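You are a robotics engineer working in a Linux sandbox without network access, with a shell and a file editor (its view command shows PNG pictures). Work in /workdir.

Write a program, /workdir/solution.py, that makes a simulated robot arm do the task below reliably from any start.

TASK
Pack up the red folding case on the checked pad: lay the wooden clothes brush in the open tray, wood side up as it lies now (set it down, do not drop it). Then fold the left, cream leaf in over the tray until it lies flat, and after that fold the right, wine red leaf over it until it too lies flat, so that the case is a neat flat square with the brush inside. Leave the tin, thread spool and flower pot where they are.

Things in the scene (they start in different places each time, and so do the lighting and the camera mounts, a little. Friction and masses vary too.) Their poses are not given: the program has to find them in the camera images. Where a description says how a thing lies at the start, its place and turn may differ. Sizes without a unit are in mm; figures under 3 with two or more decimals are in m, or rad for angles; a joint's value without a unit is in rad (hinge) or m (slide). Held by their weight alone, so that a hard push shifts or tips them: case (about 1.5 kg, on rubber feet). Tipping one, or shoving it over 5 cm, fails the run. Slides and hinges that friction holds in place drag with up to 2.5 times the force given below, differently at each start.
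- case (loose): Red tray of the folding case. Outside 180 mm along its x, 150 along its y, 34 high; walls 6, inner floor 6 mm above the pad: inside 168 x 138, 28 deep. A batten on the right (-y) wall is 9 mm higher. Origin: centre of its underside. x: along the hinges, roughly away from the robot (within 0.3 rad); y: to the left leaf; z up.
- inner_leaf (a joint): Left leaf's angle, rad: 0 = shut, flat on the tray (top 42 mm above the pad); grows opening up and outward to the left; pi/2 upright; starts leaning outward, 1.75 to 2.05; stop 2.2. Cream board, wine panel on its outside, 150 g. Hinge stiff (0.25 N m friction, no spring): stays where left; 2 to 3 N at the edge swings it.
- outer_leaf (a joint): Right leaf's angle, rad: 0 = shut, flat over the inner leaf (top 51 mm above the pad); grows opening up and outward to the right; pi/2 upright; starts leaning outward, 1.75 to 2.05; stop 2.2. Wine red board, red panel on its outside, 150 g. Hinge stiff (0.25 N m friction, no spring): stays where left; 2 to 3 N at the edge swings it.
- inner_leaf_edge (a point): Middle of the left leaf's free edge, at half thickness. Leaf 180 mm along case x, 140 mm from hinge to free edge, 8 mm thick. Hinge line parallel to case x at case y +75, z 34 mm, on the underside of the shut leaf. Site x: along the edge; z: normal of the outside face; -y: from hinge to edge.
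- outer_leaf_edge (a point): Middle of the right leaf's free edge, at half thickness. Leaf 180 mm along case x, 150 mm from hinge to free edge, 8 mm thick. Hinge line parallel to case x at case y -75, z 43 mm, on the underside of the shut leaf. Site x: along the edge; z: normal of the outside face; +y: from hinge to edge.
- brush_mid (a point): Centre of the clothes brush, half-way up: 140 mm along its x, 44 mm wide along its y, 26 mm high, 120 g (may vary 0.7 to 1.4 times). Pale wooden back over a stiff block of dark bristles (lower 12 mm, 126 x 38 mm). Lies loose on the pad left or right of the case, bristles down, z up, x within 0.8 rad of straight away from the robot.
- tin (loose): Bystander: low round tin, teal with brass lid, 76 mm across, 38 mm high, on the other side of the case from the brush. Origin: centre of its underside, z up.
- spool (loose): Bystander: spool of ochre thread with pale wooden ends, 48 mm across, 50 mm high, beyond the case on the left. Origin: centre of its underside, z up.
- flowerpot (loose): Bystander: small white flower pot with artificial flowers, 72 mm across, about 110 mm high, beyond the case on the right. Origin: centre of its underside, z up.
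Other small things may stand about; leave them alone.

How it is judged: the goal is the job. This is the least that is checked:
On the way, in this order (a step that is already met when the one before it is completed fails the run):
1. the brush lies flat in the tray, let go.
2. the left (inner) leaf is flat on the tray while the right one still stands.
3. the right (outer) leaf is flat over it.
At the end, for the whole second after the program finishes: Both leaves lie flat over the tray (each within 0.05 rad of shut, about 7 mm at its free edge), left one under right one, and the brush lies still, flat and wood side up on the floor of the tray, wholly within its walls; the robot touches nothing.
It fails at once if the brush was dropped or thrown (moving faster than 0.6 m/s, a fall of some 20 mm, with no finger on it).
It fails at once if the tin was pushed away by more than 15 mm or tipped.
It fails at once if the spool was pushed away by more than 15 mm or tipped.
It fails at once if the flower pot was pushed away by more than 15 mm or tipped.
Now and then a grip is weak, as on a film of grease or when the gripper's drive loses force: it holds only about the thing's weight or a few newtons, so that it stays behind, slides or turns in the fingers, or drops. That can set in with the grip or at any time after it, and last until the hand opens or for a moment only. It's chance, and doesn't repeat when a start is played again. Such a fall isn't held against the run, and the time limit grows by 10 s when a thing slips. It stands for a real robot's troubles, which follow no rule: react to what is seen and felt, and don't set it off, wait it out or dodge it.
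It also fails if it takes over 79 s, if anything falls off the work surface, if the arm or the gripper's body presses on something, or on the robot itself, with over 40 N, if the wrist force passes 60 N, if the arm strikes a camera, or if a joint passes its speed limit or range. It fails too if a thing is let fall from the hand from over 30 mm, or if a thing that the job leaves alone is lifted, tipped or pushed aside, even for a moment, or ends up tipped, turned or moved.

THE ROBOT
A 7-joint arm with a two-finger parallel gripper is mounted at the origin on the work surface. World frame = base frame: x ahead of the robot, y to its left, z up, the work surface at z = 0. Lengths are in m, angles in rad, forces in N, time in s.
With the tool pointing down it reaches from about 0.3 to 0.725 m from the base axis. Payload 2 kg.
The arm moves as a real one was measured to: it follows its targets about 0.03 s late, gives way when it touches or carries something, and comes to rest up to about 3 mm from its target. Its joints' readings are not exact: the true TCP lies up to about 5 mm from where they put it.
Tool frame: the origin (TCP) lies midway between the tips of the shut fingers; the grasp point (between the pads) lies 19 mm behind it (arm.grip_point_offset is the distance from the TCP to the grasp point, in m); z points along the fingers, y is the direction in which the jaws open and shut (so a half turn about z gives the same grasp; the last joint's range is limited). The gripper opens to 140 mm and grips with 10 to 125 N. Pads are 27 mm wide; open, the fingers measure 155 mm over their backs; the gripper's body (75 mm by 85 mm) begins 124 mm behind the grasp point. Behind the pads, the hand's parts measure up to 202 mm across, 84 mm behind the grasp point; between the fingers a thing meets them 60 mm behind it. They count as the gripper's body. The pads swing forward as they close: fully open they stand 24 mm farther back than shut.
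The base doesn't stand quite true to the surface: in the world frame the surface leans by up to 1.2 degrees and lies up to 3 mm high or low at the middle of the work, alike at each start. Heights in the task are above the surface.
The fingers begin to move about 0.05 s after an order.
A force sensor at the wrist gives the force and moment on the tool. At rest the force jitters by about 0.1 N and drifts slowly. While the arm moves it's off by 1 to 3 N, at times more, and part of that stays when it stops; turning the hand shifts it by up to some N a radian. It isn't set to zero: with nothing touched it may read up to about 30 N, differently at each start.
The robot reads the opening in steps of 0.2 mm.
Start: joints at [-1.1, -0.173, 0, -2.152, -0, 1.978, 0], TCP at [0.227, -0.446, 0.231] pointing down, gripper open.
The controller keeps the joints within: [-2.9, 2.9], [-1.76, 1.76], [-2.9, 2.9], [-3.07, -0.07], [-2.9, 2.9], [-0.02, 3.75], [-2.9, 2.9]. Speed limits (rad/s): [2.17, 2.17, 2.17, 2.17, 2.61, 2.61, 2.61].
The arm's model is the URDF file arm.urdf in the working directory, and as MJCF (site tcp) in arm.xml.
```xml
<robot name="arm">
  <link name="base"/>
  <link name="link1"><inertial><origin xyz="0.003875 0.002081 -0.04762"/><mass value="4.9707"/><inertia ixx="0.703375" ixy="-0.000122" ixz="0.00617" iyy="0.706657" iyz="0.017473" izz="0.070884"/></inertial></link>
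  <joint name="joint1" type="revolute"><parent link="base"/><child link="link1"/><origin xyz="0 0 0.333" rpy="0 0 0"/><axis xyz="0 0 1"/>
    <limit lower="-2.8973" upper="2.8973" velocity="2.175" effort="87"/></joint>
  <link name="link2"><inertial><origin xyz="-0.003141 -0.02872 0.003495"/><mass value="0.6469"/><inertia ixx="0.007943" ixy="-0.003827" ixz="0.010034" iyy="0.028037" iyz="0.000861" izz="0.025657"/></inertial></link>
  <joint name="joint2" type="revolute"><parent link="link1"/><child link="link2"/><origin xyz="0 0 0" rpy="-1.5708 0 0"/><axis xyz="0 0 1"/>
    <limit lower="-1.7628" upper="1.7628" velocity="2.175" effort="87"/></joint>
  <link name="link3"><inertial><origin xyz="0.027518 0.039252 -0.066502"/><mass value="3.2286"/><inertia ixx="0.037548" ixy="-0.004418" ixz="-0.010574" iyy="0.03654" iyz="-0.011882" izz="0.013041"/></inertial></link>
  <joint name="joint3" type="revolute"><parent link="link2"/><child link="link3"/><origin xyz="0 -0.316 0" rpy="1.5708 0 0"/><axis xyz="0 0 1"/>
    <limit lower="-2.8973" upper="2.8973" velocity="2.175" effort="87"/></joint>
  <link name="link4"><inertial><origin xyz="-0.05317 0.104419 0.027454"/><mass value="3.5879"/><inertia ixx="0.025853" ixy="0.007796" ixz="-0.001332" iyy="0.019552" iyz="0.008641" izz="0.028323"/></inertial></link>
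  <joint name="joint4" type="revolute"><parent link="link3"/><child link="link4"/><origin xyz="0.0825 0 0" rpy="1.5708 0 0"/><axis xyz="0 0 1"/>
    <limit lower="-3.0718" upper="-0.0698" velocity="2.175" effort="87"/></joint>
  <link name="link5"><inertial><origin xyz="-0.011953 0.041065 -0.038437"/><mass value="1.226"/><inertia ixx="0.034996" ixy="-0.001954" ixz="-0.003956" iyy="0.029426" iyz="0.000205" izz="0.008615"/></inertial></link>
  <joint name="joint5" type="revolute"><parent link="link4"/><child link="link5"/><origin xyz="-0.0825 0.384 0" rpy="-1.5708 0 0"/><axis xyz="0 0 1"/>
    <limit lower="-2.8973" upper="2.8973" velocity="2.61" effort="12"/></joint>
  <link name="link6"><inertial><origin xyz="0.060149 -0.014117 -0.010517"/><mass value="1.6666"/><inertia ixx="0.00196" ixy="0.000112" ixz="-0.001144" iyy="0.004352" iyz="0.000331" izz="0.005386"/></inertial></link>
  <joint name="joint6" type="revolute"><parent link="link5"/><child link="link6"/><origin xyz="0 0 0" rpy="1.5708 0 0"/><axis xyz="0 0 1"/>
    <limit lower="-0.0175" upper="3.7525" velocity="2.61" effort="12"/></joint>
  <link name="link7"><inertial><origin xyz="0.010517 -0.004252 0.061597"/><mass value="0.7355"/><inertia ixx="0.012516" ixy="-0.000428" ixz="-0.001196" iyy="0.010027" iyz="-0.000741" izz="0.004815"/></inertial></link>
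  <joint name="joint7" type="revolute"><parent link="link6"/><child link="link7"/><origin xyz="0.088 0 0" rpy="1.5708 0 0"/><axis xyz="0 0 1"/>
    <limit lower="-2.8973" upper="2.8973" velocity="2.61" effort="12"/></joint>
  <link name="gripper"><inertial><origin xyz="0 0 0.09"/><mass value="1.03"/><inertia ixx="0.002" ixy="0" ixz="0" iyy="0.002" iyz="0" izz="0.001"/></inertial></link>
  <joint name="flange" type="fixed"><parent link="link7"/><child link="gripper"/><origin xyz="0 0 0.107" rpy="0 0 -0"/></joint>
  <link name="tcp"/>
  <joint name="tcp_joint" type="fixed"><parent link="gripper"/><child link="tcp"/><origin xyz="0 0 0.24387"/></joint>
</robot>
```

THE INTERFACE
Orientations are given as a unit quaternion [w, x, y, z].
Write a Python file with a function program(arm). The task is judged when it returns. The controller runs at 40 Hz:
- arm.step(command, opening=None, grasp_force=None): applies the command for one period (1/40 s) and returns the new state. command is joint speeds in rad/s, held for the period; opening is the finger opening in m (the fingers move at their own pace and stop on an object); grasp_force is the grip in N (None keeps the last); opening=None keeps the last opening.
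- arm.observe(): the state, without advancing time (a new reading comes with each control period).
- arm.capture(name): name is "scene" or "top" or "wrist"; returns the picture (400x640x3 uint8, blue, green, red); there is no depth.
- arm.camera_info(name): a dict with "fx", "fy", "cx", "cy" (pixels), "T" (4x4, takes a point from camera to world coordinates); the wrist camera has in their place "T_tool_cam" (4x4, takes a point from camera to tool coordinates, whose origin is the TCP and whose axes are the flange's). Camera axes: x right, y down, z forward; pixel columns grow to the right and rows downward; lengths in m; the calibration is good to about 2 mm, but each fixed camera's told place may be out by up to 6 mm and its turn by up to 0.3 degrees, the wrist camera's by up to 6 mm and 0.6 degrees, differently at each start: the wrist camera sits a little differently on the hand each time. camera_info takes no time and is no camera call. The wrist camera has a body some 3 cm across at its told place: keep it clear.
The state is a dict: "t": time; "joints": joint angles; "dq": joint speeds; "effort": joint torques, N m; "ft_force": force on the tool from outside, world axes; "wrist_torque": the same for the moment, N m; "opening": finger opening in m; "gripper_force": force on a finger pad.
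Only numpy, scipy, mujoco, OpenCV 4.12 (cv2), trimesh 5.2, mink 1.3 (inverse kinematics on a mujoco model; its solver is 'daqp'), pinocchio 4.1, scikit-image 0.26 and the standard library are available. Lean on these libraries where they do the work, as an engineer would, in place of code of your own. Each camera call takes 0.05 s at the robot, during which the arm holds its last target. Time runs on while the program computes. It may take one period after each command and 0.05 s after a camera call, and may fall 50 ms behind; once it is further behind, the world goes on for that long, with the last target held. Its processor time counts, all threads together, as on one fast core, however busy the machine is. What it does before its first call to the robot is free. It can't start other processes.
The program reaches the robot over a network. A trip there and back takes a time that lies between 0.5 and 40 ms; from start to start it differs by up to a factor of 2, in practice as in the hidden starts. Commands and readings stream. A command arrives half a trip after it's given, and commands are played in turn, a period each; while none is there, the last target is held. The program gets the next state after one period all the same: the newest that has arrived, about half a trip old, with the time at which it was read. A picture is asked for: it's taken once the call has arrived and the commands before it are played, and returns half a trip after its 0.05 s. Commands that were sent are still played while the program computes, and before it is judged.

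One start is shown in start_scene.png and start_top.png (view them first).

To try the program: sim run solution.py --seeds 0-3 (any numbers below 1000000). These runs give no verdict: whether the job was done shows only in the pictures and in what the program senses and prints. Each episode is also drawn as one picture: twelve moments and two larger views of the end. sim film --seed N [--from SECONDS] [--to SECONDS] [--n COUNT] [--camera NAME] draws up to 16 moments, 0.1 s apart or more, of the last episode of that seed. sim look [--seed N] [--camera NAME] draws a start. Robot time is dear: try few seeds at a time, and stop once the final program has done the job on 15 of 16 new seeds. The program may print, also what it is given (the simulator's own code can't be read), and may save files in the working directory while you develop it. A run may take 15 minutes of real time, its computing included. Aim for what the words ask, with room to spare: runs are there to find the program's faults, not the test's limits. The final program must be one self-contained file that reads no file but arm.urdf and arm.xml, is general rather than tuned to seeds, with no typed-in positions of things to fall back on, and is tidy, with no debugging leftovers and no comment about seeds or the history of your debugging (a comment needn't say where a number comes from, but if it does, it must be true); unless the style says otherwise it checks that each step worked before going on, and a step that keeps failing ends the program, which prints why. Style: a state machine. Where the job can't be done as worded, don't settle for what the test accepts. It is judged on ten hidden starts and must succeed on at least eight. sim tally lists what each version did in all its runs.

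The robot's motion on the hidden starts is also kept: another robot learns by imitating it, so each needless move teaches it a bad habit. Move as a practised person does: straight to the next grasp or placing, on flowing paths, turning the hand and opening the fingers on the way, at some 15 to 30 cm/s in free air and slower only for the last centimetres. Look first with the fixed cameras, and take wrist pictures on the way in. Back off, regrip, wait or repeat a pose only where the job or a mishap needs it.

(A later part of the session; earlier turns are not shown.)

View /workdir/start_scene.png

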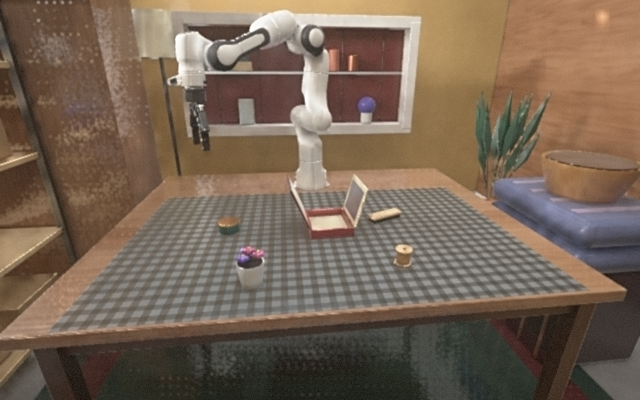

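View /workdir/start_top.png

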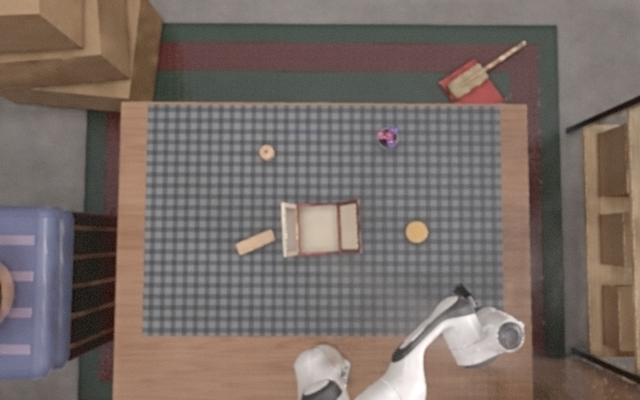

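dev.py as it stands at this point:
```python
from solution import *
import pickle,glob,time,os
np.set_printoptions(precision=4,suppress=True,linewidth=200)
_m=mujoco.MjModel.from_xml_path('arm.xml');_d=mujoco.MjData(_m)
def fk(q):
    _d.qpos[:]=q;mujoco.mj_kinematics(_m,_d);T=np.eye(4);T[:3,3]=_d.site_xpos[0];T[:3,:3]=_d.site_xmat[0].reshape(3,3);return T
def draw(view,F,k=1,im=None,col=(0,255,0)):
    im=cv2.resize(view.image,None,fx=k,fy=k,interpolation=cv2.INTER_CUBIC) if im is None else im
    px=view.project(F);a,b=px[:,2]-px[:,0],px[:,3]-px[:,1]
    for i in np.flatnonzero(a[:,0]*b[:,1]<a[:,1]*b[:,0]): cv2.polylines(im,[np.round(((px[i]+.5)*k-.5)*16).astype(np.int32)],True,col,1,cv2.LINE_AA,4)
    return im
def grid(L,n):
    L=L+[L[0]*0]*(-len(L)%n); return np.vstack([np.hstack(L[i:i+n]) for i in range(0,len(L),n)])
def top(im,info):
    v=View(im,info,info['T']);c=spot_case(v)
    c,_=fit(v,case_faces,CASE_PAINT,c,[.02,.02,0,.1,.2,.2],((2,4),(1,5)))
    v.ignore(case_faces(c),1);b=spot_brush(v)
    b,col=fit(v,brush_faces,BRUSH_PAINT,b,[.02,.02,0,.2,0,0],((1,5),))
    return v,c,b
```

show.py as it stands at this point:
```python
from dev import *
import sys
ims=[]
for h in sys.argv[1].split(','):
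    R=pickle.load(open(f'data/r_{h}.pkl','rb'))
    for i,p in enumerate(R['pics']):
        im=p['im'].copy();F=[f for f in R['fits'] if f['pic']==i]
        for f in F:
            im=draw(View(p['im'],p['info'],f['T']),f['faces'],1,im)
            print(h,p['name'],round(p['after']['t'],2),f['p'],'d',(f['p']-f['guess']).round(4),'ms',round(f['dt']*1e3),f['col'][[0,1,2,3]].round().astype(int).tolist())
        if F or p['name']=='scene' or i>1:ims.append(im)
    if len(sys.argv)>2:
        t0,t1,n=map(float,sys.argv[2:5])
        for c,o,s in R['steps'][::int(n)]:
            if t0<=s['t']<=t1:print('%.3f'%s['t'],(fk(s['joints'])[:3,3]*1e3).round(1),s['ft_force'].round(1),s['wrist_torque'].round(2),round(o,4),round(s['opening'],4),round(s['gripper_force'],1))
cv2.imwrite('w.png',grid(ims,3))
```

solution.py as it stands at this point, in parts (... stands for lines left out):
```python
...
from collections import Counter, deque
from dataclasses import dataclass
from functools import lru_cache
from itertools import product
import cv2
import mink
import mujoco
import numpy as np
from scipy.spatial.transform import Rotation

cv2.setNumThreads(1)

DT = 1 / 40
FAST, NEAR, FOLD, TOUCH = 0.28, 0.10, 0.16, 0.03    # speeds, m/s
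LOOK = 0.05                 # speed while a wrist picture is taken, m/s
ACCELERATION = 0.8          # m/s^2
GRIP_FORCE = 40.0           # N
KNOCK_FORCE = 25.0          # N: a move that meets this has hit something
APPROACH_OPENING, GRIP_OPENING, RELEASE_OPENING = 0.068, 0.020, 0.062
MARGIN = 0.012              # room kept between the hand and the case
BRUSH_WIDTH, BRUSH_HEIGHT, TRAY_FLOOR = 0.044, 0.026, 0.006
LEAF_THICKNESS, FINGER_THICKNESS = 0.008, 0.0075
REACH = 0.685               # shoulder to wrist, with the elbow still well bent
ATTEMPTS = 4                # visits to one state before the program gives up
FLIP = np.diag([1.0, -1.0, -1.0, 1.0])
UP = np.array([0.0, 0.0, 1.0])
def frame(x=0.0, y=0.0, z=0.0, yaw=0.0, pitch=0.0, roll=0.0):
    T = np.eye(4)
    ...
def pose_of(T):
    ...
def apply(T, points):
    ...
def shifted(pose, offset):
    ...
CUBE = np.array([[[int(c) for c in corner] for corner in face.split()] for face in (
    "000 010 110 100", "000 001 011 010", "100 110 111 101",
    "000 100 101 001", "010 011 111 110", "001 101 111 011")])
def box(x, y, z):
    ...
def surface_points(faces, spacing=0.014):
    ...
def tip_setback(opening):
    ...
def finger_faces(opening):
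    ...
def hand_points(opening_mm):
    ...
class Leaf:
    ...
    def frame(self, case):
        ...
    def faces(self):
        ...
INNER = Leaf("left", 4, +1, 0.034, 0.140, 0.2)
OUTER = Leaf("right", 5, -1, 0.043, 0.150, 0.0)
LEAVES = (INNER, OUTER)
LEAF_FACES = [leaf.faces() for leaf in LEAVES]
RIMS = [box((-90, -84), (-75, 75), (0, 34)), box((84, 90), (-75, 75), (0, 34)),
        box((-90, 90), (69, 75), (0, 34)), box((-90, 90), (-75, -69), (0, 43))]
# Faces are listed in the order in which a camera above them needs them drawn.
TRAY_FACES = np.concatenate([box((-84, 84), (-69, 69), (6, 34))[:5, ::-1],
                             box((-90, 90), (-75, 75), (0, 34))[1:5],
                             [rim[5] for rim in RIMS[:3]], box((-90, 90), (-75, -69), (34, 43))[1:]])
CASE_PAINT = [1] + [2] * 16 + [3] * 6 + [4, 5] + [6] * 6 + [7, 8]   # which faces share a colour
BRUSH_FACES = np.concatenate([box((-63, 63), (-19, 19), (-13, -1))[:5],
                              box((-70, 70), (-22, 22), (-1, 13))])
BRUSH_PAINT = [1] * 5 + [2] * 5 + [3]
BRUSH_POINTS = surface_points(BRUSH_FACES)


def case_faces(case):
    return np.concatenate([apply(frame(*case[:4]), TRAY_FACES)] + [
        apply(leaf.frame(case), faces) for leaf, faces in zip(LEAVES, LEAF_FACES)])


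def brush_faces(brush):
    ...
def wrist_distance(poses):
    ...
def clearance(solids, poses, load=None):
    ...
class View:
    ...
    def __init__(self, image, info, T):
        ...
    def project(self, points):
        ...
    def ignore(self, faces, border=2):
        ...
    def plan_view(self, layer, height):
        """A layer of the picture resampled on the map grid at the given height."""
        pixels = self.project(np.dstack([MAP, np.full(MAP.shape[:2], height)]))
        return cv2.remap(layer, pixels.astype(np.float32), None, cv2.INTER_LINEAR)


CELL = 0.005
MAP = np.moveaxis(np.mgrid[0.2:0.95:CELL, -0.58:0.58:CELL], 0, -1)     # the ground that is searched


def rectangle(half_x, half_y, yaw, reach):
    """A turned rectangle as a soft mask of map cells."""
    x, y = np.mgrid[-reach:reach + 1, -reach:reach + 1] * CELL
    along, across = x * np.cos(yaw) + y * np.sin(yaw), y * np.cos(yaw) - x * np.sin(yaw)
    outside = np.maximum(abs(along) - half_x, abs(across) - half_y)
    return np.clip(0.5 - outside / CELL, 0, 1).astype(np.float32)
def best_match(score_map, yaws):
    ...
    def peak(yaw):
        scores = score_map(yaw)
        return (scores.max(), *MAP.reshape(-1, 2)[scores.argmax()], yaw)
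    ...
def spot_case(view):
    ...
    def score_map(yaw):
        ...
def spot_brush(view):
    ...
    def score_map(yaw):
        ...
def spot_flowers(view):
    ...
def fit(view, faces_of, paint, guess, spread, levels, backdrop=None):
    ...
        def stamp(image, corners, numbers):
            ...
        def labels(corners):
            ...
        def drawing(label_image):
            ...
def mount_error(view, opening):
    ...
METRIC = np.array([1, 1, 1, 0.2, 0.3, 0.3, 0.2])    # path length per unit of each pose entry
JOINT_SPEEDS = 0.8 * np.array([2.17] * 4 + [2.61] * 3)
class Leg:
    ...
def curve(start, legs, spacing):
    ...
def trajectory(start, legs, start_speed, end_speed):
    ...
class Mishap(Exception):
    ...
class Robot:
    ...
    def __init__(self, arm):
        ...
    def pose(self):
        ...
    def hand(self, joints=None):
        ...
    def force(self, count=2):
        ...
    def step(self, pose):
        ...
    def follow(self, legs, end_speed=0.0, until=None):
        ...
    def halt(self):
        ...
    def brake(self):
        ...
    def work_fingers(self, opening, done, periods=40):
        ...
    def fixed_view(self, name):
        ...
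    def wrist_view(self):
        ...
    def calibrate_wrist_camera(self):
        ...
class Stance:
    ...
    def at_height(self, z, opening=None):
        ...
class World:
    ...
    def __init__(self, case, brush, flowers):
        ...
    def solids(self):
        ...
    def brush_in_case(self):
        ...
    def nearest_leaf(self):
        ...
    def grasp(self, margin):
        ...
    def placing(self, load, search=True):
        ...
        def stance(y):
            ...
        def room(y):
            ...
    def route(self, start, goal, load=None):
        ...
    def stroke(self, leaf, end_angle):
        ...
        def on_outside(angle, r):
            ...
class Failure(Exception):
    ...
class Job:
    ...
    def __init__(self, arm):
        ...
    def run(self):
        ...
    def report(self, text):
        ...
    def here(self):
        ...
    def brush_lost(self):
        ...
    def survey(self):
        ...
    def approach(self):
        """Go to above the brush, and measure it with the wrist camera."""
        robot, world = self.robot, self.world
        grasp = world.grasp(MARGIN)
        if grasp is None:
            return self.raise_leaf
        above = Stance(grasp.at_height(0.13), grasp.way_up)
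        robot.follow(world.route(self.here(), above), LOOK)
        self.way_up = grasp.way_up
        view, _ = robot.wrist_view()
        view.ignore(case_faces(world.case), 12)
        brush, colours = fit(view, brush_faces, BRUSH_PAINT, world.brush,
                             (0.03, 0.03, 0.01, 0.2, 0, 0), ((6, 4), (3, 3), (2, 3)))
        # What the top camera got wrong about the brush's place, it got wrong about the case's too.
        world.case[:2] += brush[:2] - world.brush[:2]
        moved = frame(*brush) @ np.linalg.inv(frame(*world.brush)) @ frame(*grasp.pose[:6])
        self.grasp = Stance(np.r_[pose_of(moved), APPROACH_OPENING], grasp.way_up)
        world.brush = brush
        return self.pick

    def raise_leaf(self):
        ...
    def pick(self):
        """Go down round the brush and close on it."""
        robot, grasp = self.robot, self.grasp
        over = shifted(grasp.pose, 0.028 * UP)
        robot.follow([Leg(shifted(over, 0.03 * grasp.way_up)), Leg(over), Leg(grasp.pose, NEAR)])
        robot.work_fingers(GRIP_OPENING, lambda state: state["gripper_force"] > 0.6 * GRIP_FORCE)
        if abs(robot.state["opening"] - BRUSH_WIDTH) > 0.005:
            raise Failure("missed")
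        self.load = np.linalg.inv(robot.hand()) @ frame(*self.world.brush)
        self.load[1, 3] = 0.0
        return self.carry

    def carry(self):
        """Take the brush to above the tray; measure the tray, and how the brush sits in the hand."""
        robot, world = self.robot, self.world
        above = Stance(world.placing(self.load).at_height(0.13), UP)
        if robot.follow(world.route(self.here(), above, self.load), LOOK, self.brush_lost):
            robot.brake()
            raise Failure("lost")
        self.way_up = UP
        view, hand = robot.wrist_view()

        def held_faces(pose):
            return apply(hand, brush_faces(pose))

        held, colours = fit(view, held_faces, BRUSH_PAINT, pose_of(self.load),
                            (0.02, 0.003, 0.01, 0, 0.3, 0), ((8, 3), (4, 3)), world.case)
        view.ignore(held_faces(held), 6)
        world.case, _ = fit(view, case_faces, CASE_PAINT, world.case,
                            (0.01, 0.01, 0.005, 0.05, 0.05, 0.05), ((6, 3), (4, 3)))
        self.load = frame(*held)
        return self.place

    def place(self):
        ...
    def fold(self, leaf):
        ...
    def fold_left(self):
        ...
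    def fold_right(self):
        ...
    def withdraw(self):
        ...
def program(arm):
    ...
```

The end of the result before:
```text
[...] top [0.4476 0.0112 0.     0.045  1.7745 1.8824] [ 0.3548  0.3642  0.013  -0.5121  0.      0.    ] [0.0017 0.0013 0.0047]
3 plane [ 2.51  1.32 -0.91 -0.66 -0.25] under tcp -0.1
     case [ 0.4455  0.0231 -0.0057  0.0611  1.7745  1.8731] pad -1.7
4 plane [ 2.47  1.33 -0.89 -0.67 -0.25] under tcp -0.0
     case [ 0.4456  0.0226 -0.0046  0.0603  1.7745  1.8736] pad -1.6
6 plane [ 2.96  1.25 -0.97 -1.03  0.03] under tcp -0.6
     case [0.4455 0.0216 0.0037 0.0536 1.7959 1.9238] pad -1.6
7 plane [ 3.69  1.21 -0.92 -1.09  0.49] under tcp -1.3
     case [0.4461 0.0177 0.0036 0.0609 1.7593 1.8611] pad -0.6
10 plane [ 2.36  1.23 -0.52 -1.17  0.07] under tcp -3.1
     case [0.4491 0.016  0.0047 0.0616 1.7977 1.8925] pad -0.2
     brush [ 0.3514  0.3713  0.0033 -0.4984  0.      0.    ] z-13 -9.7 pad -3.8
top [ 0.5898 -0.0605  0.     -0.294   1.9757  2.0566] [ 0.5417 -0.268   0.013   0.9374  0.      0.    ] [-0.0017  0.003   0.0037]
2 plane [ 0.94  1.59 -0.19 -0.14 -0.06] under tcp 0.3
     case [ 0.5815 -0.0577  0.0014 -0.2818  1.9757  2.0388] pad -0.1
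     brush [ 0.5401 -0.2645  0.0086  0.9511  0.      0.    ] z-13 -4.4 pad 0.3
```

```bash
cd /workdir; python - <<'E'
s=open('solution.py').read()
def rep(a,b):
    global s
    assert s.count(a)==1,(s.count(a),a); s=s.replace(a,b)
rep('''BRUSH_FACES = np.concatenate([box((-63, 63), (-19, 19), (-13, -1))[:5],
                              box((-70, 70), (-22, 22), (-1, 13))])
BRUSH_PAINT = [1] * 5 + [2] * 5 + [3]
BRUSH_POINTS = surface_points(BRUSH_FACES)
''','''# The edges of the wooden back are rounded, so it is drawn a little smaller than it is.
BRUSH_FACES = np.concatenate([box((-63, 63), (-19, 19), (-13, -1))[:5],
                              box((-69, 69), (-21, 21), (3, 10))])
BRISTLES, WOOD = 1, 2
BRUSH_PAINT = [BRISTLES] * 5 + [WOOD] * 6
BRUSH_POINTS = surface_points(box((-70, 70), (-22, 22), (-13, 13)))
''')
rep('''        scores = score_map(yaw)
''','''        scores = score_map(yaw) * IN_REACH
''')
rep('''# the ground that is searched
''','''# the ground that is searched
IN_REACH = np.linalg.norm(MAP, axis=2) < 0.8
''')
rep('''        # What the top camera got wrong about the brush's place, it got wrong about the case's too.
        world.case[:2] += brush[:2] - world.brush[:2]
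        moved = frame(*brush) @ np.linalg.inv(frame(*world.brush)) @ frame(*grasp.pose[:6])
        self.grasp = Stance(np.r_[pose_of(moved), APPROACH_OPENING], grasp.way_up)
''','''        # Height is judged from apparent size only, so it is weighed against the nominal surface.
        brush[2] = world.brush[2] + np.clip(0.6 * (brush[2] - world.brush[2]), -0.004, 0.005)
        # What the top camera got wrong about the brush's place, it got wrong about the case's too.
        correction = frame(*brush) @ np.linalg.inv(frame(*world.brush))
        world.case[:4] = pose_of(correction @ frame(*world.case[:4]))[:4]
        self.grasp = Stance(np.r_[pose_of(correction @ frame(*grasp.pose[:6])), APPROACH_OPENING], grasp.way_up)
''')
rep("(0.01, 0.01, 0.005, 0.05, 0.05, 0.05)","(0.01, 0.01, 0, 0.05, 0.05, 0.05)")
rep("0.28, 0.10, 0.16, 0.03","0.28, 0.07, 0.16, 0.03")
rep("over = shifted(grasp.pose, 0.028 * UP)","over = shifted(grasp.pose, 0.022 * UP)")
rep('''lambda state: state["gripper_force"] > 0.6 * GRIP_FORCE)''','''lambda state: state["gripper_force"] > 0.6 * GRIP_FORCE and state["opening"] < 0.05)''')
open('solution.py','w').write(s)
E
cat solution.py rec_tail.py > run.py; sim run run.py --seeds 0-1; python show.py 196384,a72854
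```

View /workdir/w.png

```text
seed 0: ran (17.8 s, 0.31 s of it while the program computed)
  peaks (forces smoothed over 0.04 s; joint_speed as a share of its limit): {'wrist_N': 12.08, 'joint_speed': 0.56}
  printed:
      0.0 s  survey
      0.0 s  approach
      2.8 s  pick
      3.9 s  carry
      6.5 s  place
      7.6 s  touch True 0.0007
      7.8 s  lies [ 0.0017  0.0021  0.0123 -0.0122 -0.115   0.0015]
      7.8 s  fold_left
     11.6 s  touch True 0.0056
     11.6 s  fold_right
     15.6 s  touch True 0.0029
     15.6 s  withdraw
    rec 196384
seed 1: ran (16.57 s, 0.29 s of it while the program computed)
  peaks (forces smoothed over 0.04 s; joint_speed as a share of its limit): {'wrist_N': 12.86, 'joint_speed': 0.32}
  printed:
      0.0 s  survey
      0.0 s  approach
      1.8 s  pick
      3.0 s  carry
      5.5 s  place
      6.6 s  touch True 0.0003
      6.8 s  lies [-0.0002 -0.0002  0.017  -0.007  -0.0332 -0.0005]
      6.8 s  fold_left
     10.5 s  touch True 0.0064
     10.5 s  fold_right
     14.4 s  touch True 0.0036
     14.4 s  withdraw
    rec a72854
seed 0 drawn, picture: /workdir/pics/film_19_0.png
seed 1 drawn, picture: /workdir/pics/film_19_1.png
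2 run
196384 top 0.06 [ 0.5898 -0.0605  0.     -0.294   1.9757  2.0566] d [-0.0002  0.0045  0.      0.026   0.0757  0.1566] ms 35 [[2, 0, 38], [18, 29, 58], [41, 33, 35], [17, 29, 70]]
196384 top 0.06 [ 0.5413 -0.2694  0.013   0.9213  0.      0.    ] d [ 0.0013  0.0006  0.     -0.0211  0.      0.    ] ms 8 [[3, 0, 37], [0, 0, 0], [38, 44, 55], [0, 0, 0]]
196384 wrist 2.78 [ 0.5396 -0.2661  0.0131  0.9498  0.      0.    ] d [-0.0018  0.0033  0.0001  0.0284  0.      0.    ] ms 10 [[2, 2, 27], [0, 0, 0], [37, 48, 50], [0, 0, 0]]
196384 wrist 6.53 [ 0.0024 -0.0001  0.008   0.0015  0.1107  0.0028] d [ 0.0023 -0.0001  0.0014  0.     -0.0068  0.    ] ms 7 [[-1, -1, 33], [0, 0, 0], [32, 42, 44], [0, 0, 0]]
196384 wrist 6.53 [ 0.5871 -0.062   0.0001 -0.2708  1.9944  2.0155] d [ 0.005  -0.006   0.     -0.0052  0.0187 -0.0411] ms 32 [[1, 1, 32], [12, 22, 39], [48, 31, 27], [14, 27, 44]]
196384 wrist 7.83 [ 0.5893 -0.0604  0.0124 -0.283  -0.115   0.0015] d [ 0.0019  0.0015 -0.0071 -0.012  -0.1161  0.    ] ms 4 [[0, 0, 0], [0, 0, 0], [35, 44, 45], [0, 0, 0]]
a72854 top 0.07 [ 0.5672 -0.0453  0.      0.2711  1.8457  1.8871] d [ 0.0022 -0.0003  0.      0.0311 -0.0543 -0.0129] ms 28 [[3, 0, 40], [20, 32, 67], [50, 36, 40], [16, 26, 62]]
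a72854 top 0.07 [ 0.4564 -0.3966  0.013  -0.5374  0.      0.    ] d [-0.0036 -0.0016  0.     -0.0662  0.      0.    ] ms 4 [[2, 1, 40], [33, 47, 26], [35, 52, 65], [0, 0, 0]]
a72854 wrist 1.83 [ 0.4676 -0.4056  0.0117 -0.525   0.      0.    ] d [ 0.0112 -0.009  -0.0013  0.0125  0.      0.    ] ms 8 [[3, 5, 29], [0, 0, 0], [32, 51, 54], [0, 0, 0]]
a72854 wrist 5.51 [-0.0001 -0.0002  0.0098  0.0016  0.0037  0.0019] d [ 0.0011 -0.0002  0.0019  0.      0.0018  0.    ] ms 4 [[0, 0, 25], [0, 0, 0], [28, 45, 45], [0, 0, 0]]
a72854 wrist 5.51 [ 0.5764 -0.0522 -0.0008  0.2886  1.84    1.8833] d [ 0.0024  0.0008  0.      0.005  -0.0056 -0.0038] ms 28 [[0, 0, 26], [11, 24, 41], [43, 30, 27], [13, 25, 39]]
a72854 wrist 6.83 [ 0.5763 -0.0524  0.0162  0.2816 -0.0332 -0.0005] d [-0.0006  0.0004 -0.0019 -0.0045 -0.0334  0.    ] ms 7 [[0, 0, 0], [0, 0, 0], [30, 48, 47], [0, 0, 0]]
```

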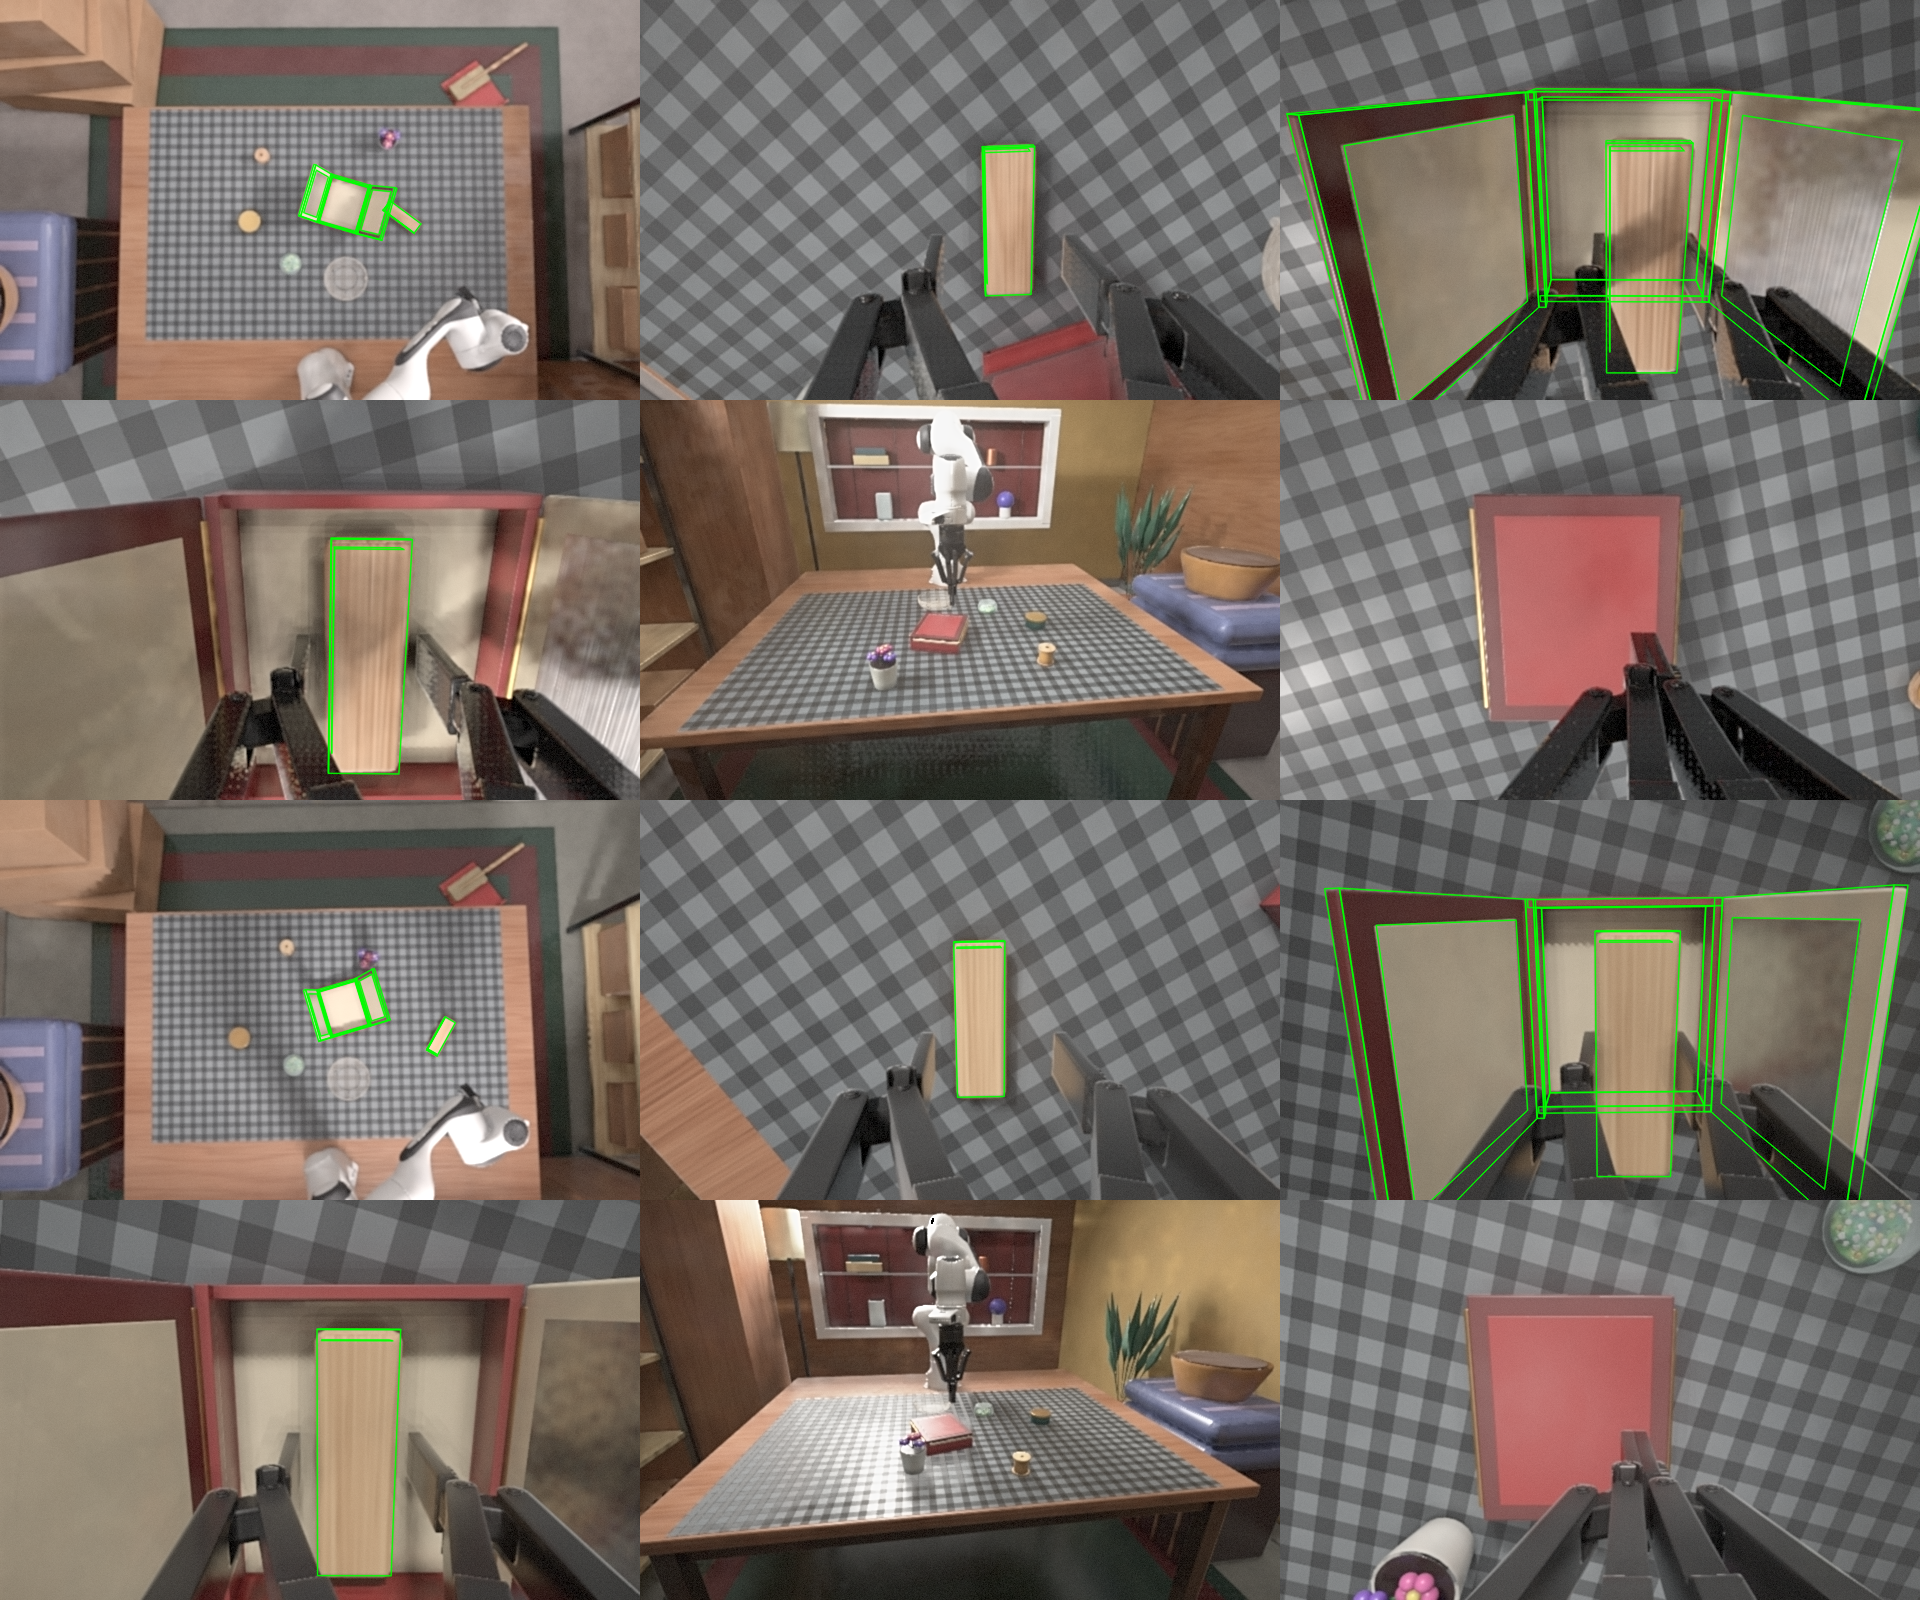

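```bash
cd /workdir; cat > plot.py <<'E'
from dev import *
import sys
rows=[]
for h in sys.argv[1].split(','):
    R=pickle.load(open(f'data/r_{h}.pkl','rb'));S=[s for _,_,s in R['steps']]
    t=np.array([s['t'] for s in S]);P=np.array([fk(s['joints'])[:3,3] for s in S]);F=np.array([s['ft_force'] for s in S]);F-=F[0]
    v=np.r_[0,np.linalg.norm(np.diff(P,axis=0),axis=1)/np.maximum(np.diff(t),1e-3)]
    im=np.full((480,1800,3),255,np.uint8);X=t*1780/max(t[-1],16)
    def ln(y,y0,k,c):cv2.line(im,(0,y0),(1800,y0),(200,200,200));cv2.polylines(im,[np.c_[X,y0-y*k].astype(np.int32)],False,c,1,cv2.LINE_AA)
    ln(v,150,450,(0,0,0));ln(P[:,2],150,500,(200,0,200));cv2.line(im,(0,15),(1800,15),(200,200,200))
    for i,c in enumerate([(0,0,255),(0,160,0),(255,0,0)]):ln(F[:,i],290,7,c)
    ln(np.array([s['opening'] for s in S]),470,1200,(0,0,0));ln(np.array([s['gripper_force'] for s in S]),470,2,(0,120,255))
    for k in range(int(t[-1])+1):cv2.putText(im,str(k),(int(k*1780/max(t[-1],16)),168),0,.4,(0,0,0))
    cv2.putText(im,h,(5,30),0,.6,(0,0,0));rows.append(im)
cv2.imwrite('p.png',np.vstack(rows))
E
python plot.py 196384,a72854; python show.py a72854 2.5 3.2 1 | tail -28;  python show.py a72854 6.2 6.9 1 | tail -26; python show.py a72854 9.9 10.8 1 | tail -36
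```

View /workdir/p.png

```text
2.508 [ 467.8 -406.3   25.1] [ 0.7 -3.2 -3. ] [-0.05  0.03 -0.03] 0.068 0.0679 0.0
2.533 [ 467.8 -406.2   23.6] [ 0.5 -3.3 -2.7] [-0.04  0.05 -0.03] 0.068 0.0679 0.0
2.558 [ 467.7 -406.2   22.6] [ 0.7 -3.3 -2.8] [-0.03  0.03 -0.03] 0.068 0.0679 0.0
2.583 [ 467.6 -406.1   21.8] [ 0.8 -3.3 -1.9] [-0.03  0.04 -0.03] 0.068 0.0679 0.0
2.608 [ 467.5 -406.    21.1] [ 0.6 -3.5 -1.1] [-0.03  0.05 -0.02] 0.068 0.0679 0.0
2.633 [ 467.5 -405.9   20.3] [ 0.8 -3.6 -0.9] [-0.02  0.04 -0.03] 0.068 0.0679 0.0
2.658 [ 467.4 -405.9   19.3] [ 0.8 -3.7 -0.3] [-0.03  0.04 -0.04] 0.068 0.0679 0.0
2.683 [ 467.3 -405.8   18. ] [ 0.8 -4.2 -0.4] [-0.03  0.03 -0.03] 0.068 0.0679 0.0
2.708 [ 467.2 -405.8   16.4] [ 0.8 -4.5 -0.6] [-0.02  0.04 -0.03] 0.068 0.0679 0.0
2.733 [ 467.2 -405.7   14.6] [ 0.5 -4.1 -0.6] [-0.02  0.03 -0.03] 0.068 0.0679 0.0
2.758 [ 467.2 -405.7   12.6] [ 0.3 -4.  -0.3] [-0.03  0.03 -0.02] 0.068 0.0679 0.0
2.783 [ 467.2 -405.7   10.5] [ 0.6 -3.5 -0.6] [-0.03  0.04 -0.04] 0.068 0.0679 0.0
2.808 [ 467.2 -405.8    8.4] [ 0.5 -3.8 -1.5] [-0.03  0.05 -0.02] 0.02 0.0679 0.0
2.833 [ 467.3 -405.8    6.5] [ 0.9 -3.8 -2.4] [-0.02  0.05 -0.04] 0.02 0.0679 0.0
2.858 [ 467.4 -405.9    5. ] [ 1.1 -3.6 -3.4] [-0.04  0.04 -0.03] 0.02 0.0679 0.0
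2.883 [ 467.5 -406.     3.8] [ 0.5 -3.6 -3. ] [-0.04  0.04 -0.02] 0.02 0.0639 0.0
2.908 [ 467.6 -406.1    3.2] [ 0.6 -4.  -3.3] [-0.04  0.03 -0.04] 0.02 0.058 0.0
2.933 [ 467.7 -406.2    3. ] [ 0.5 -3.9 -2.9] [-0.04  0.04 -0.04] 0.02 0.0518 0.0
2.958 [ 467.8 -406.8    3.5] [-0.2 -4.  -1.8] [0.06 0.01 0.05] 0.02 0.0458 0.1
2.983 [ 467.9 -407.4    4.3] [ 0.3 -3.6 -2.8] [ 0.19 -0.01  0.05] 0.02 0.0424 42.5
3.008 [ 468.1 -407.7    4.9] [ 0.4 -4.  -2.5] [-0.    0.01 -0.06] 0.02 0.0424 42.5
3.033 [ 468.2 -407.6    5.2] [ 1.2 -3.9 -2.6] [-0.02 -0.04 -0.04] 0.02 0.0424 42.5
3.058 [ 468.3 -407.5    5.2] [ 0.9 -4.  -2.9] [ 0.   -0.   -0.04] 0.02 0.0424 42.5
3.083 [ 468.2 -407.3    5.2] [ 1.  -3.9 -3.8] [-0.01  0.   -0.03] 0.02 0.0424 42.5
3.108 [ 468.1 -407.1    5.1] [ 0.7 -3.7 -3.8] [ 0.03  0.06 -0.03] 0.02 0.0424 42.5
3.133 [ 468.1 -406.9    5.1] [ 0.6 -3.6 -3.8] [-0.    0.04 -0.03] 0.02 0.0424 42.5
3.158 [ 468.1 -406.9    5.4] [ 1.  -3.8 -4.7] [ 0.    0.05 -0.03] 0.02 0.0424 42.5
3.183 [ 468.1 -406.9    6.1] [ 0.8 -3.7 -5.3] [-0.02  0.06 -0.04] 0.02 0.0424 42.5
a72854 wrist 6.83 [ 0.5763 -0.0524  0.0162  0.2816 -0.0332 -0.0005] d [-0.0006  0.0004 -0.0019 -0.0045 -0.0334  0.    ] ms 7 [[0, 0, 0], [0, 0, 0], [30, 48, 47], [0, 0, 0]]
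6.208 [576.5 -52.6  21.5] [ 0.5 -3.3 -4.2] [-0.13  0.03 -0.06] 0.02 0.0424 42.5
6.233 [576.6 -52.6  20.6] [ 0.5 -3.  -4.1] [-0.13  0.03 -0.05] 0.02 0.0424 42.5
6.258 [576.7 -52.6  19.9] [ 0.7 -3.1 -3.4] [-0.12  0.03 -0.06] 0.02 0.0424 42.5
6.283 [576.7 -52.6  19.4] [ 0.7 -3.5 -3.4] [-0.12  0.02 -0.06] 0.02 0.0424 42.5
6.308 [576.6 -52.6  18.8] [ 0.7 -3.5 -3.1] [-0.11  0.03 -0.06] 0.02 0.0424 42.5
6.333 [576.6 -52.6  18.1] [ 0.4 -3.3 -3.3] [-0.11  0.04 -0.06] 0.02 0.0424 42.5
6.358 [576.5 -52.6  17.3] [ 0.5 -3.3 -3.1] [-0.12  0.03 -0.05] 0.02 0.0424 42.5
6.383 [576.4 -52.6  16.4] [ 0.2 -3.4 -3.3] [-0.11  0.04 -0.05] 0.02 0.0424 42.5
6.408 [576.3 -52.6  15.4] [ 0.7 -3.1 -2.7] [-0.12  0.05 -0.05] 0.02 0.0424 42.5
6.433 [576.3 -52.6  14.4] [ 1.  -3.  -3.1] [-0.12  0.05 -0.05] 0.02 0.0424 42.5
6.458 [576.3 -52.6  13.3] [ 0.6 -3.5 -3.8] [-0.13  0.06 -0.06] 0.02 0.0424 42.5
6.483 [576.3 -52.6  12.3] [ 0.8 -3.7 -4. ] [-0.12  0.04 -0.06] 0.02 0.0424 42.5
6.508 [576.3 -52.6  11.4] [ 1.  -3.8 -3.7] [-0.12  0.05 -0.05] 0.02 0.0424 42.5
6.533 [576.4 -52.6  10.6] [ 0.9 -3.4 -3.7] [-0.11  0.05 -0.05] 0.02 0.0424 42.5
6.558 [576.5 -52.6   9.9] [ 0.8 -3.2 -3.5] [-0.12  0.04 -0.06] 0.02 0.0424 42.5
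6.583 [576.5 -52.6   9.2] [ 0.6 -3.4 -3.3] [-0.13  0.04 -0.06] 0.02 0.0424 42.5
6.608 [576.7 -52.6   8.7] [-2.6 -2.9 11.1] [ 0.28  1.47 -0.05] 0.02 0.0424 44.2
6.633 [576.6 -52.6   8.8] [-0.8 -3.2  0.2] [-0.02  0.74 -0.06] 0.062 0.0424 42.8
6.658 [576.5 -52.6   8.8] [ 0.3 -3.4  0.8] [-0.05  0.38 -0.06] 0.062 0.0424 42.9
6.683 [576.6 -52.6   8.8] [-0.1 -3.4 -0.1] [-0.05  0.47 -0.06] 0.062 0.0424 42.8
6.708 [576.5 -52.6   8.7] [ 0.5 -3.7 -1.3] [-0.11  0.05 -0.06] 0.062 0.0464 0.0
6.733 [576.7 -52.6   8.6] [ 0.6 -3.8 -1.5] [-0.12  0.05 -0.06] 0.062 0.0522 0.0
6.758 [576.9 -52.6   8.5] [ 0.9 -3.5 -1.5] [-0.11  0.04 -0.06] 0.062 0.0585 0.0
6.858 [577.1 -52.6   8.2] [ 0.9 -3.2 -1.8] [-0.13  0.05 -0.06] 0.062 0.0619 0.0
6.883 [577.2 -52.6   8.2] [ 0.9 -3.3 -1.8] [-0.11  0.04 -0.05] 0.062 0.0619 0.0
9.908 [581.1 -73.   81.1] [-1.8 -1.   2. ] [ 0.94  0.94 -0.21] 0.0 -0.0 2.3
9.933 [581.5 -74.5  77.4] [-1.4 -0.9  1.8] [ 0.95  0.98 -0.22] 0.0 -0.0 2.3
9.958 [581.9 -75.9  73.7] [-2.4 -0.9  1.7] [ 0.95  0.99 -0.22] 0.0 -0.0 2.2
9.983 [582.2 -77.1  69.9] [-1.6 -0.4  1.5] [ 0.97  1.01 -0.23] 0.0 -0.0 2.2
10.008 [582.5 -78.1  66.2] [-1.7 -0.7  2.1] [ 0.98  1.01 -0.21] 0.0 -0.0 2.3
10.033 [582.9 -79.1  62.6] [-1.8 -1.7  2.1] [ 0.8   1.14 -0.23] 0.0 0.0 2.5
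10.058 [583.1 -79.9  59.2] [-1.4  0.   2.3] [ 1.23  1.14 -0.21] 0.0 0.0 2.4
10.083 [583.3 -80.5  56.2] [-1.3 -0.9  1.5] [ 1.06  1.18 -0.21] 0.0 0.0 2.4
10.108 [583.4 -80.9  53.7] [-2.3 -0.9  1.8] [ 0.99  1.24 -0.23] 0.0 0.0 2.4
10.133 [583.6 -81.2  51.7] [-2.2 -0.8  1.4] [ 1.14  1.29 -0.24] 0.0 0.0 2.3
10.158 [583.6 -81.3  50.2] [-3.  -0.8  1.7] [ 1.12  1.36 -0.24] 0.0 0.0 2.3
10.183 [583.6 -81.4  49.3] [-2.8 -0.6  2. ] [ 0.99  1.37 -0.26] 0.0 0.0 2.3
10.208 [583.6 -81.5  48.9] [-2.8 -0.8  2. ] [ 0.99  1.42 -0.26] 0.0 0.0 2.3
10.233 [583.6 -81.5  48.8] [-3.1 -0.9  1.7] [ 0.99  1.38 -0.24] 0.0 0.0 1.8
10.258 [583.8 -81.6  48.9] [ 0.2 -2.9 -0.6] [ 0.44  0.45 -0.1 ] 0.0 0.0 0.4
10.283 [584.4 -81.9  48.9] [ 1.2 -3.6 -1. ] [ 0.34  0.2  -0.07] 0.0 0.0 0.1
10.308 [585.2 -82.3  48.8] [ 0.9 -3.2  0.2] [ 0.41  0.37 -0.09] 0.0 0.0 0.6
10.333 [585.5 -82.5  48.5] [-1.3 -1.   3.4] [ 1.08  1.03 -0.16] 0.0 0.0 2.2
10.358 [585.3 -82.6  47.9] [-0.4 -1.   2.9] [ 1.    0.53 -0.1 ] 0.0 0.0 2.3
10.383 [585.4 -82.4  47.5] [-0.9 -2.1  3.3] [ 0.41  0.77 -0.16] 0.0 0.0 2.4
10.408 [585.3 -82.5  46.9] [-0.8 -2.3  3.1] [ 0.46  0.63 -0.15] 0.0 0.0 2.4
10.433 [585.4 -82.6  46.4] [-1.1 -1.7  4.3] [ 0.58  0.69 -0.14] 0.0 0.0 2.7
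10.458 [585.5 -82.6  46.1] [-4.5  0.  13.7] [ 0.49  1.84 -0.34] 0.0 0.0 8.5
10.483 [585.5 -82.5  46.1] [-4.1 -1.  10. ] [ 0.42  1.81 -0.34] 0.0 0.0 5.3
10.508 [585.4 -82.6  46.1] [-3.3 -0.4  9.9] [ 0.64  1.51 -0.28] 0.0 0.0 5.8
10.533 [585.4 -82.6  46.1] [-3.5 -0.6 10.1] [ 0.52  1.46 -0.27] 0.0 0.0 5.9
10.558 [585.4 -82.6  46.1] [-3.5 -0.7 10.1] [ 0.48  1.47 -0.27] 0.0 0.0 5.9
10.583 [585.4 -82.6  46.1] [-3.5 -0.7 10.2] [ 0.5   1.49 -0.27] 0.0 0.0 5.9
10.608 [585.4 -82.6  46.2] [-3.3 -0.8  9.3] [ 0.48  1.44 -0.27] 0.0 0.0 5.6
10.633 [585.5 -82.5  46.3] [-2.9 -1.2  7. ] [ 0.47  1.37 -0.26] 0.0 0.0 4.5
10.658 [585.6 -82.5  46.4] [-2.6 -1.6  4.3] [ 0.51  1.24 -0.23] 0.0 0.0 2.9
10.683 [585.6 -82.5  46.6] [-1.6 -2.4  1. ] [ 0.55  0.92 -0.2 ] 0.0 0.0 1.4
10.708 [585.7 -82.5  46.9] [ 0.8 -3.5 -2.2] [ 0.31  0.16 -0.04] 0.0 0.0 0.0
10.733 [586.1 -82.5  47.6] [ 0.5 -3.7 -3.8] [ 0.32  0.2  -0.06] 0.0 0.0 0.0
10.758 [586.7 -82.5  49. ] [ 0.5 -3.3 -4.9] [ 0.33  0.17 -0.06] 0.0 0.0 0.0
10.783 [587.3 -82.5  51.2] [ 1.1 -2.6 -5.1] [ 0.3   0.13 -0.06] 0.0 0.0 0.0
```

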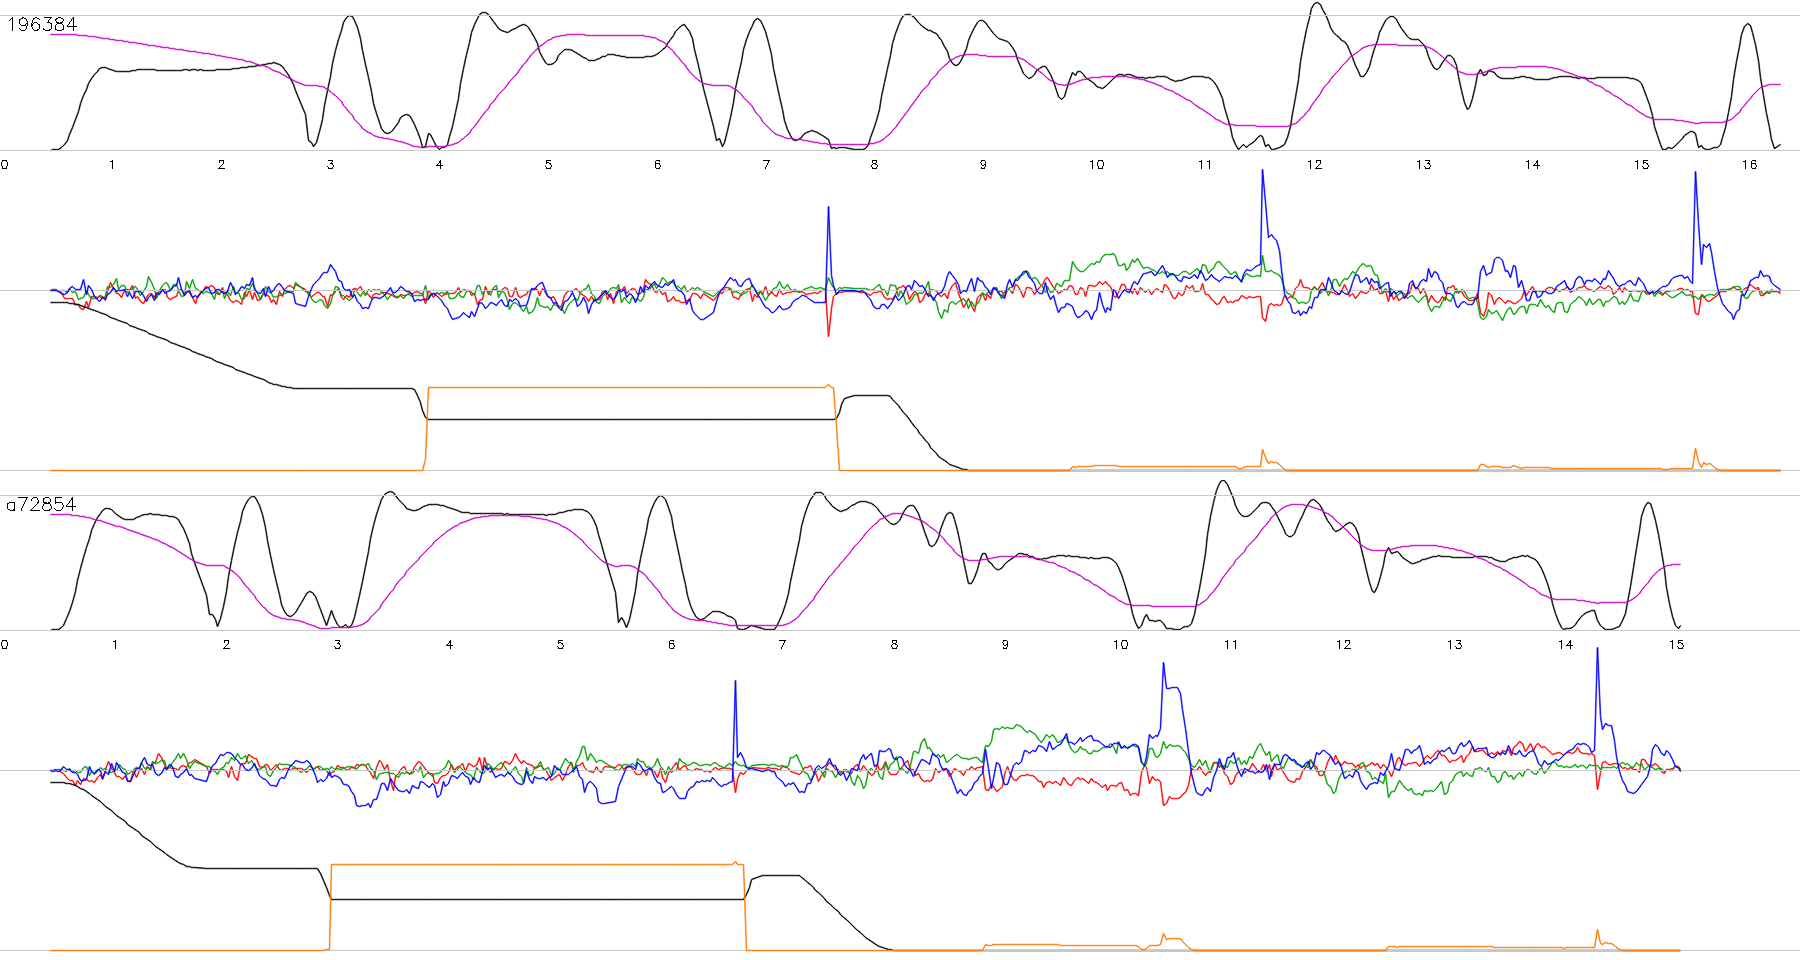

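```bash
cd /workdir; cat > drop.py <<'E'
from dev import *
from collections import Counter
R=np.load('starts.npy');rng=np.random.default_rng(0)
xml='''<mujoco><compiler angle="radian"/><option timestep="0.001" cone="elliptic"/><default><geom friction="0.6" solref="0.005 1"/></default><worldbody><geom type="plane" size="1 1 .1"/>
<geom type="box" size=".09 .075 .003" pos="0 0 .003"/><geom type="box" size=".003 .075 .017" pos=".087 0 .017"/><geom type="box" size=".003 .075 .017" pos="-.087 0 .017"/>
<geom type="box" size=".09 .003 .017" pos="0 .072 .017"/><geom type="box" size=".09 .003 .0215" pos="0 -.072 .0215"/>
<body pos="0 .075 .034" euler="0 0 3.14159"><joint axis="1 0 0" frictionloss=".4" range="0 2.2" armature=".001"/><geom type="box" size=".09 .07 .004" pos="0 .07 .004" mass=".15" contype="2" conaffinity="2"/></body>
<body pos="0 -.075 .043"><joint axis="1 0 0" frictionloss=".4" range="0 2.2" armature=".001"/><geom type="box" size=".09 .075 .004" pos="0 .075 .004" mass=".15" contype="4" conaffinity="4"/></body>
<body><freejoint/><geom type="box" size=".07 .022 .007" pos="0 0 .006" mass=".09" contype="7" conaffinity="7"/><geom type="box" size=".063 .019 .006" pos="0 0 -.007" mass=".03" contype="7" conaffinity="7"/></body></worldbody></mujoco>'''
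m=mujoco.MjModel.from_xml_string(xml);d=mujoco.MjData(m);C=Counter();out=[]
for r in R:
    w=World(r[:6].copy(),r[6:].copy(),None);g=w.grasp(MARGIN);load=np.linalg.inv(frame(*g.pose[:6]))@frame(*w.brush);pl=w.placing(load)
    a=Stance(pl.at_height(.13),UP);P=[p for p,_ in trajectory(g.pose,w.route(g,a,load),0,.05)]+[a.pose]*4+[p for p,_ in trajectory(a.pose,[Leg(pl.pose)],.05,0)]+[pl.pose]*12
    inv=np.linalg.inv(frame(*r[:4]))
    for k in rng.integers(0,len(P)-1,6):
        A,B=(inv@frame(*P[j][:6])@load for j in(k,k+1));mujoco.mj_resetData(m,d);d.qpos[:2]=r[4:6];d.qpos[2:5]=A[:3,3];d.qpos[5:]=Rotation.from_matrix(A[:3,:3]).as_quat(scalar_first=True)
        d.qvel[2:5]=(B-A)[:3,3]/DT;d.qvel[5:]=rng.normal(0,1,3)*(.3,1.5,.3);mujoco.mj_step(m,d,1500)
        M=d.xmat[3].reshape(3,3);p=d.qpos[2:5];att='up' if M[2,2]>.75 else 'down' if M[2,2]<-.75 else 'end' if abs(M[2,0])>.7 else 'side'
        flat=abs(M[2]).max()>.995;where='tray' if abs(p[0])<.09 and abs(p[1])<.075 else 'near' if abs(p[1])<.165 and abs(p[0])<.14 else 'pad'
        C[where,att,'flat' if flat else 'tilted']+=1;out.append(d.qpos.copy())
for k,v in C.most_common():print(k,round(100*v/len(out),1))
np.save('drops.npy',out)
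E
python drop.py
```

```text
('tray', 'up', 'flat') 51.3
('pad', 'up', 'flat') 35.4
('tray', 'down', 'tilted') 3.4
('near', 'up', 'flat') 2.3
('pad', 'down', 'flat') 2.3
('tray', 'up', 'tilted') 1.5
('near', 'down', 'flat') 0.8
('tray', 'down', 'flat') 0.8
('near', 'side', 'flat') 0.6
('pad', 'side', 'flat') 0.6
('tray', 'side', 'flat') 0.4
('tray', 'side', 'tilted') 0.2
('near', 'down', 'tilted') 0.2
```

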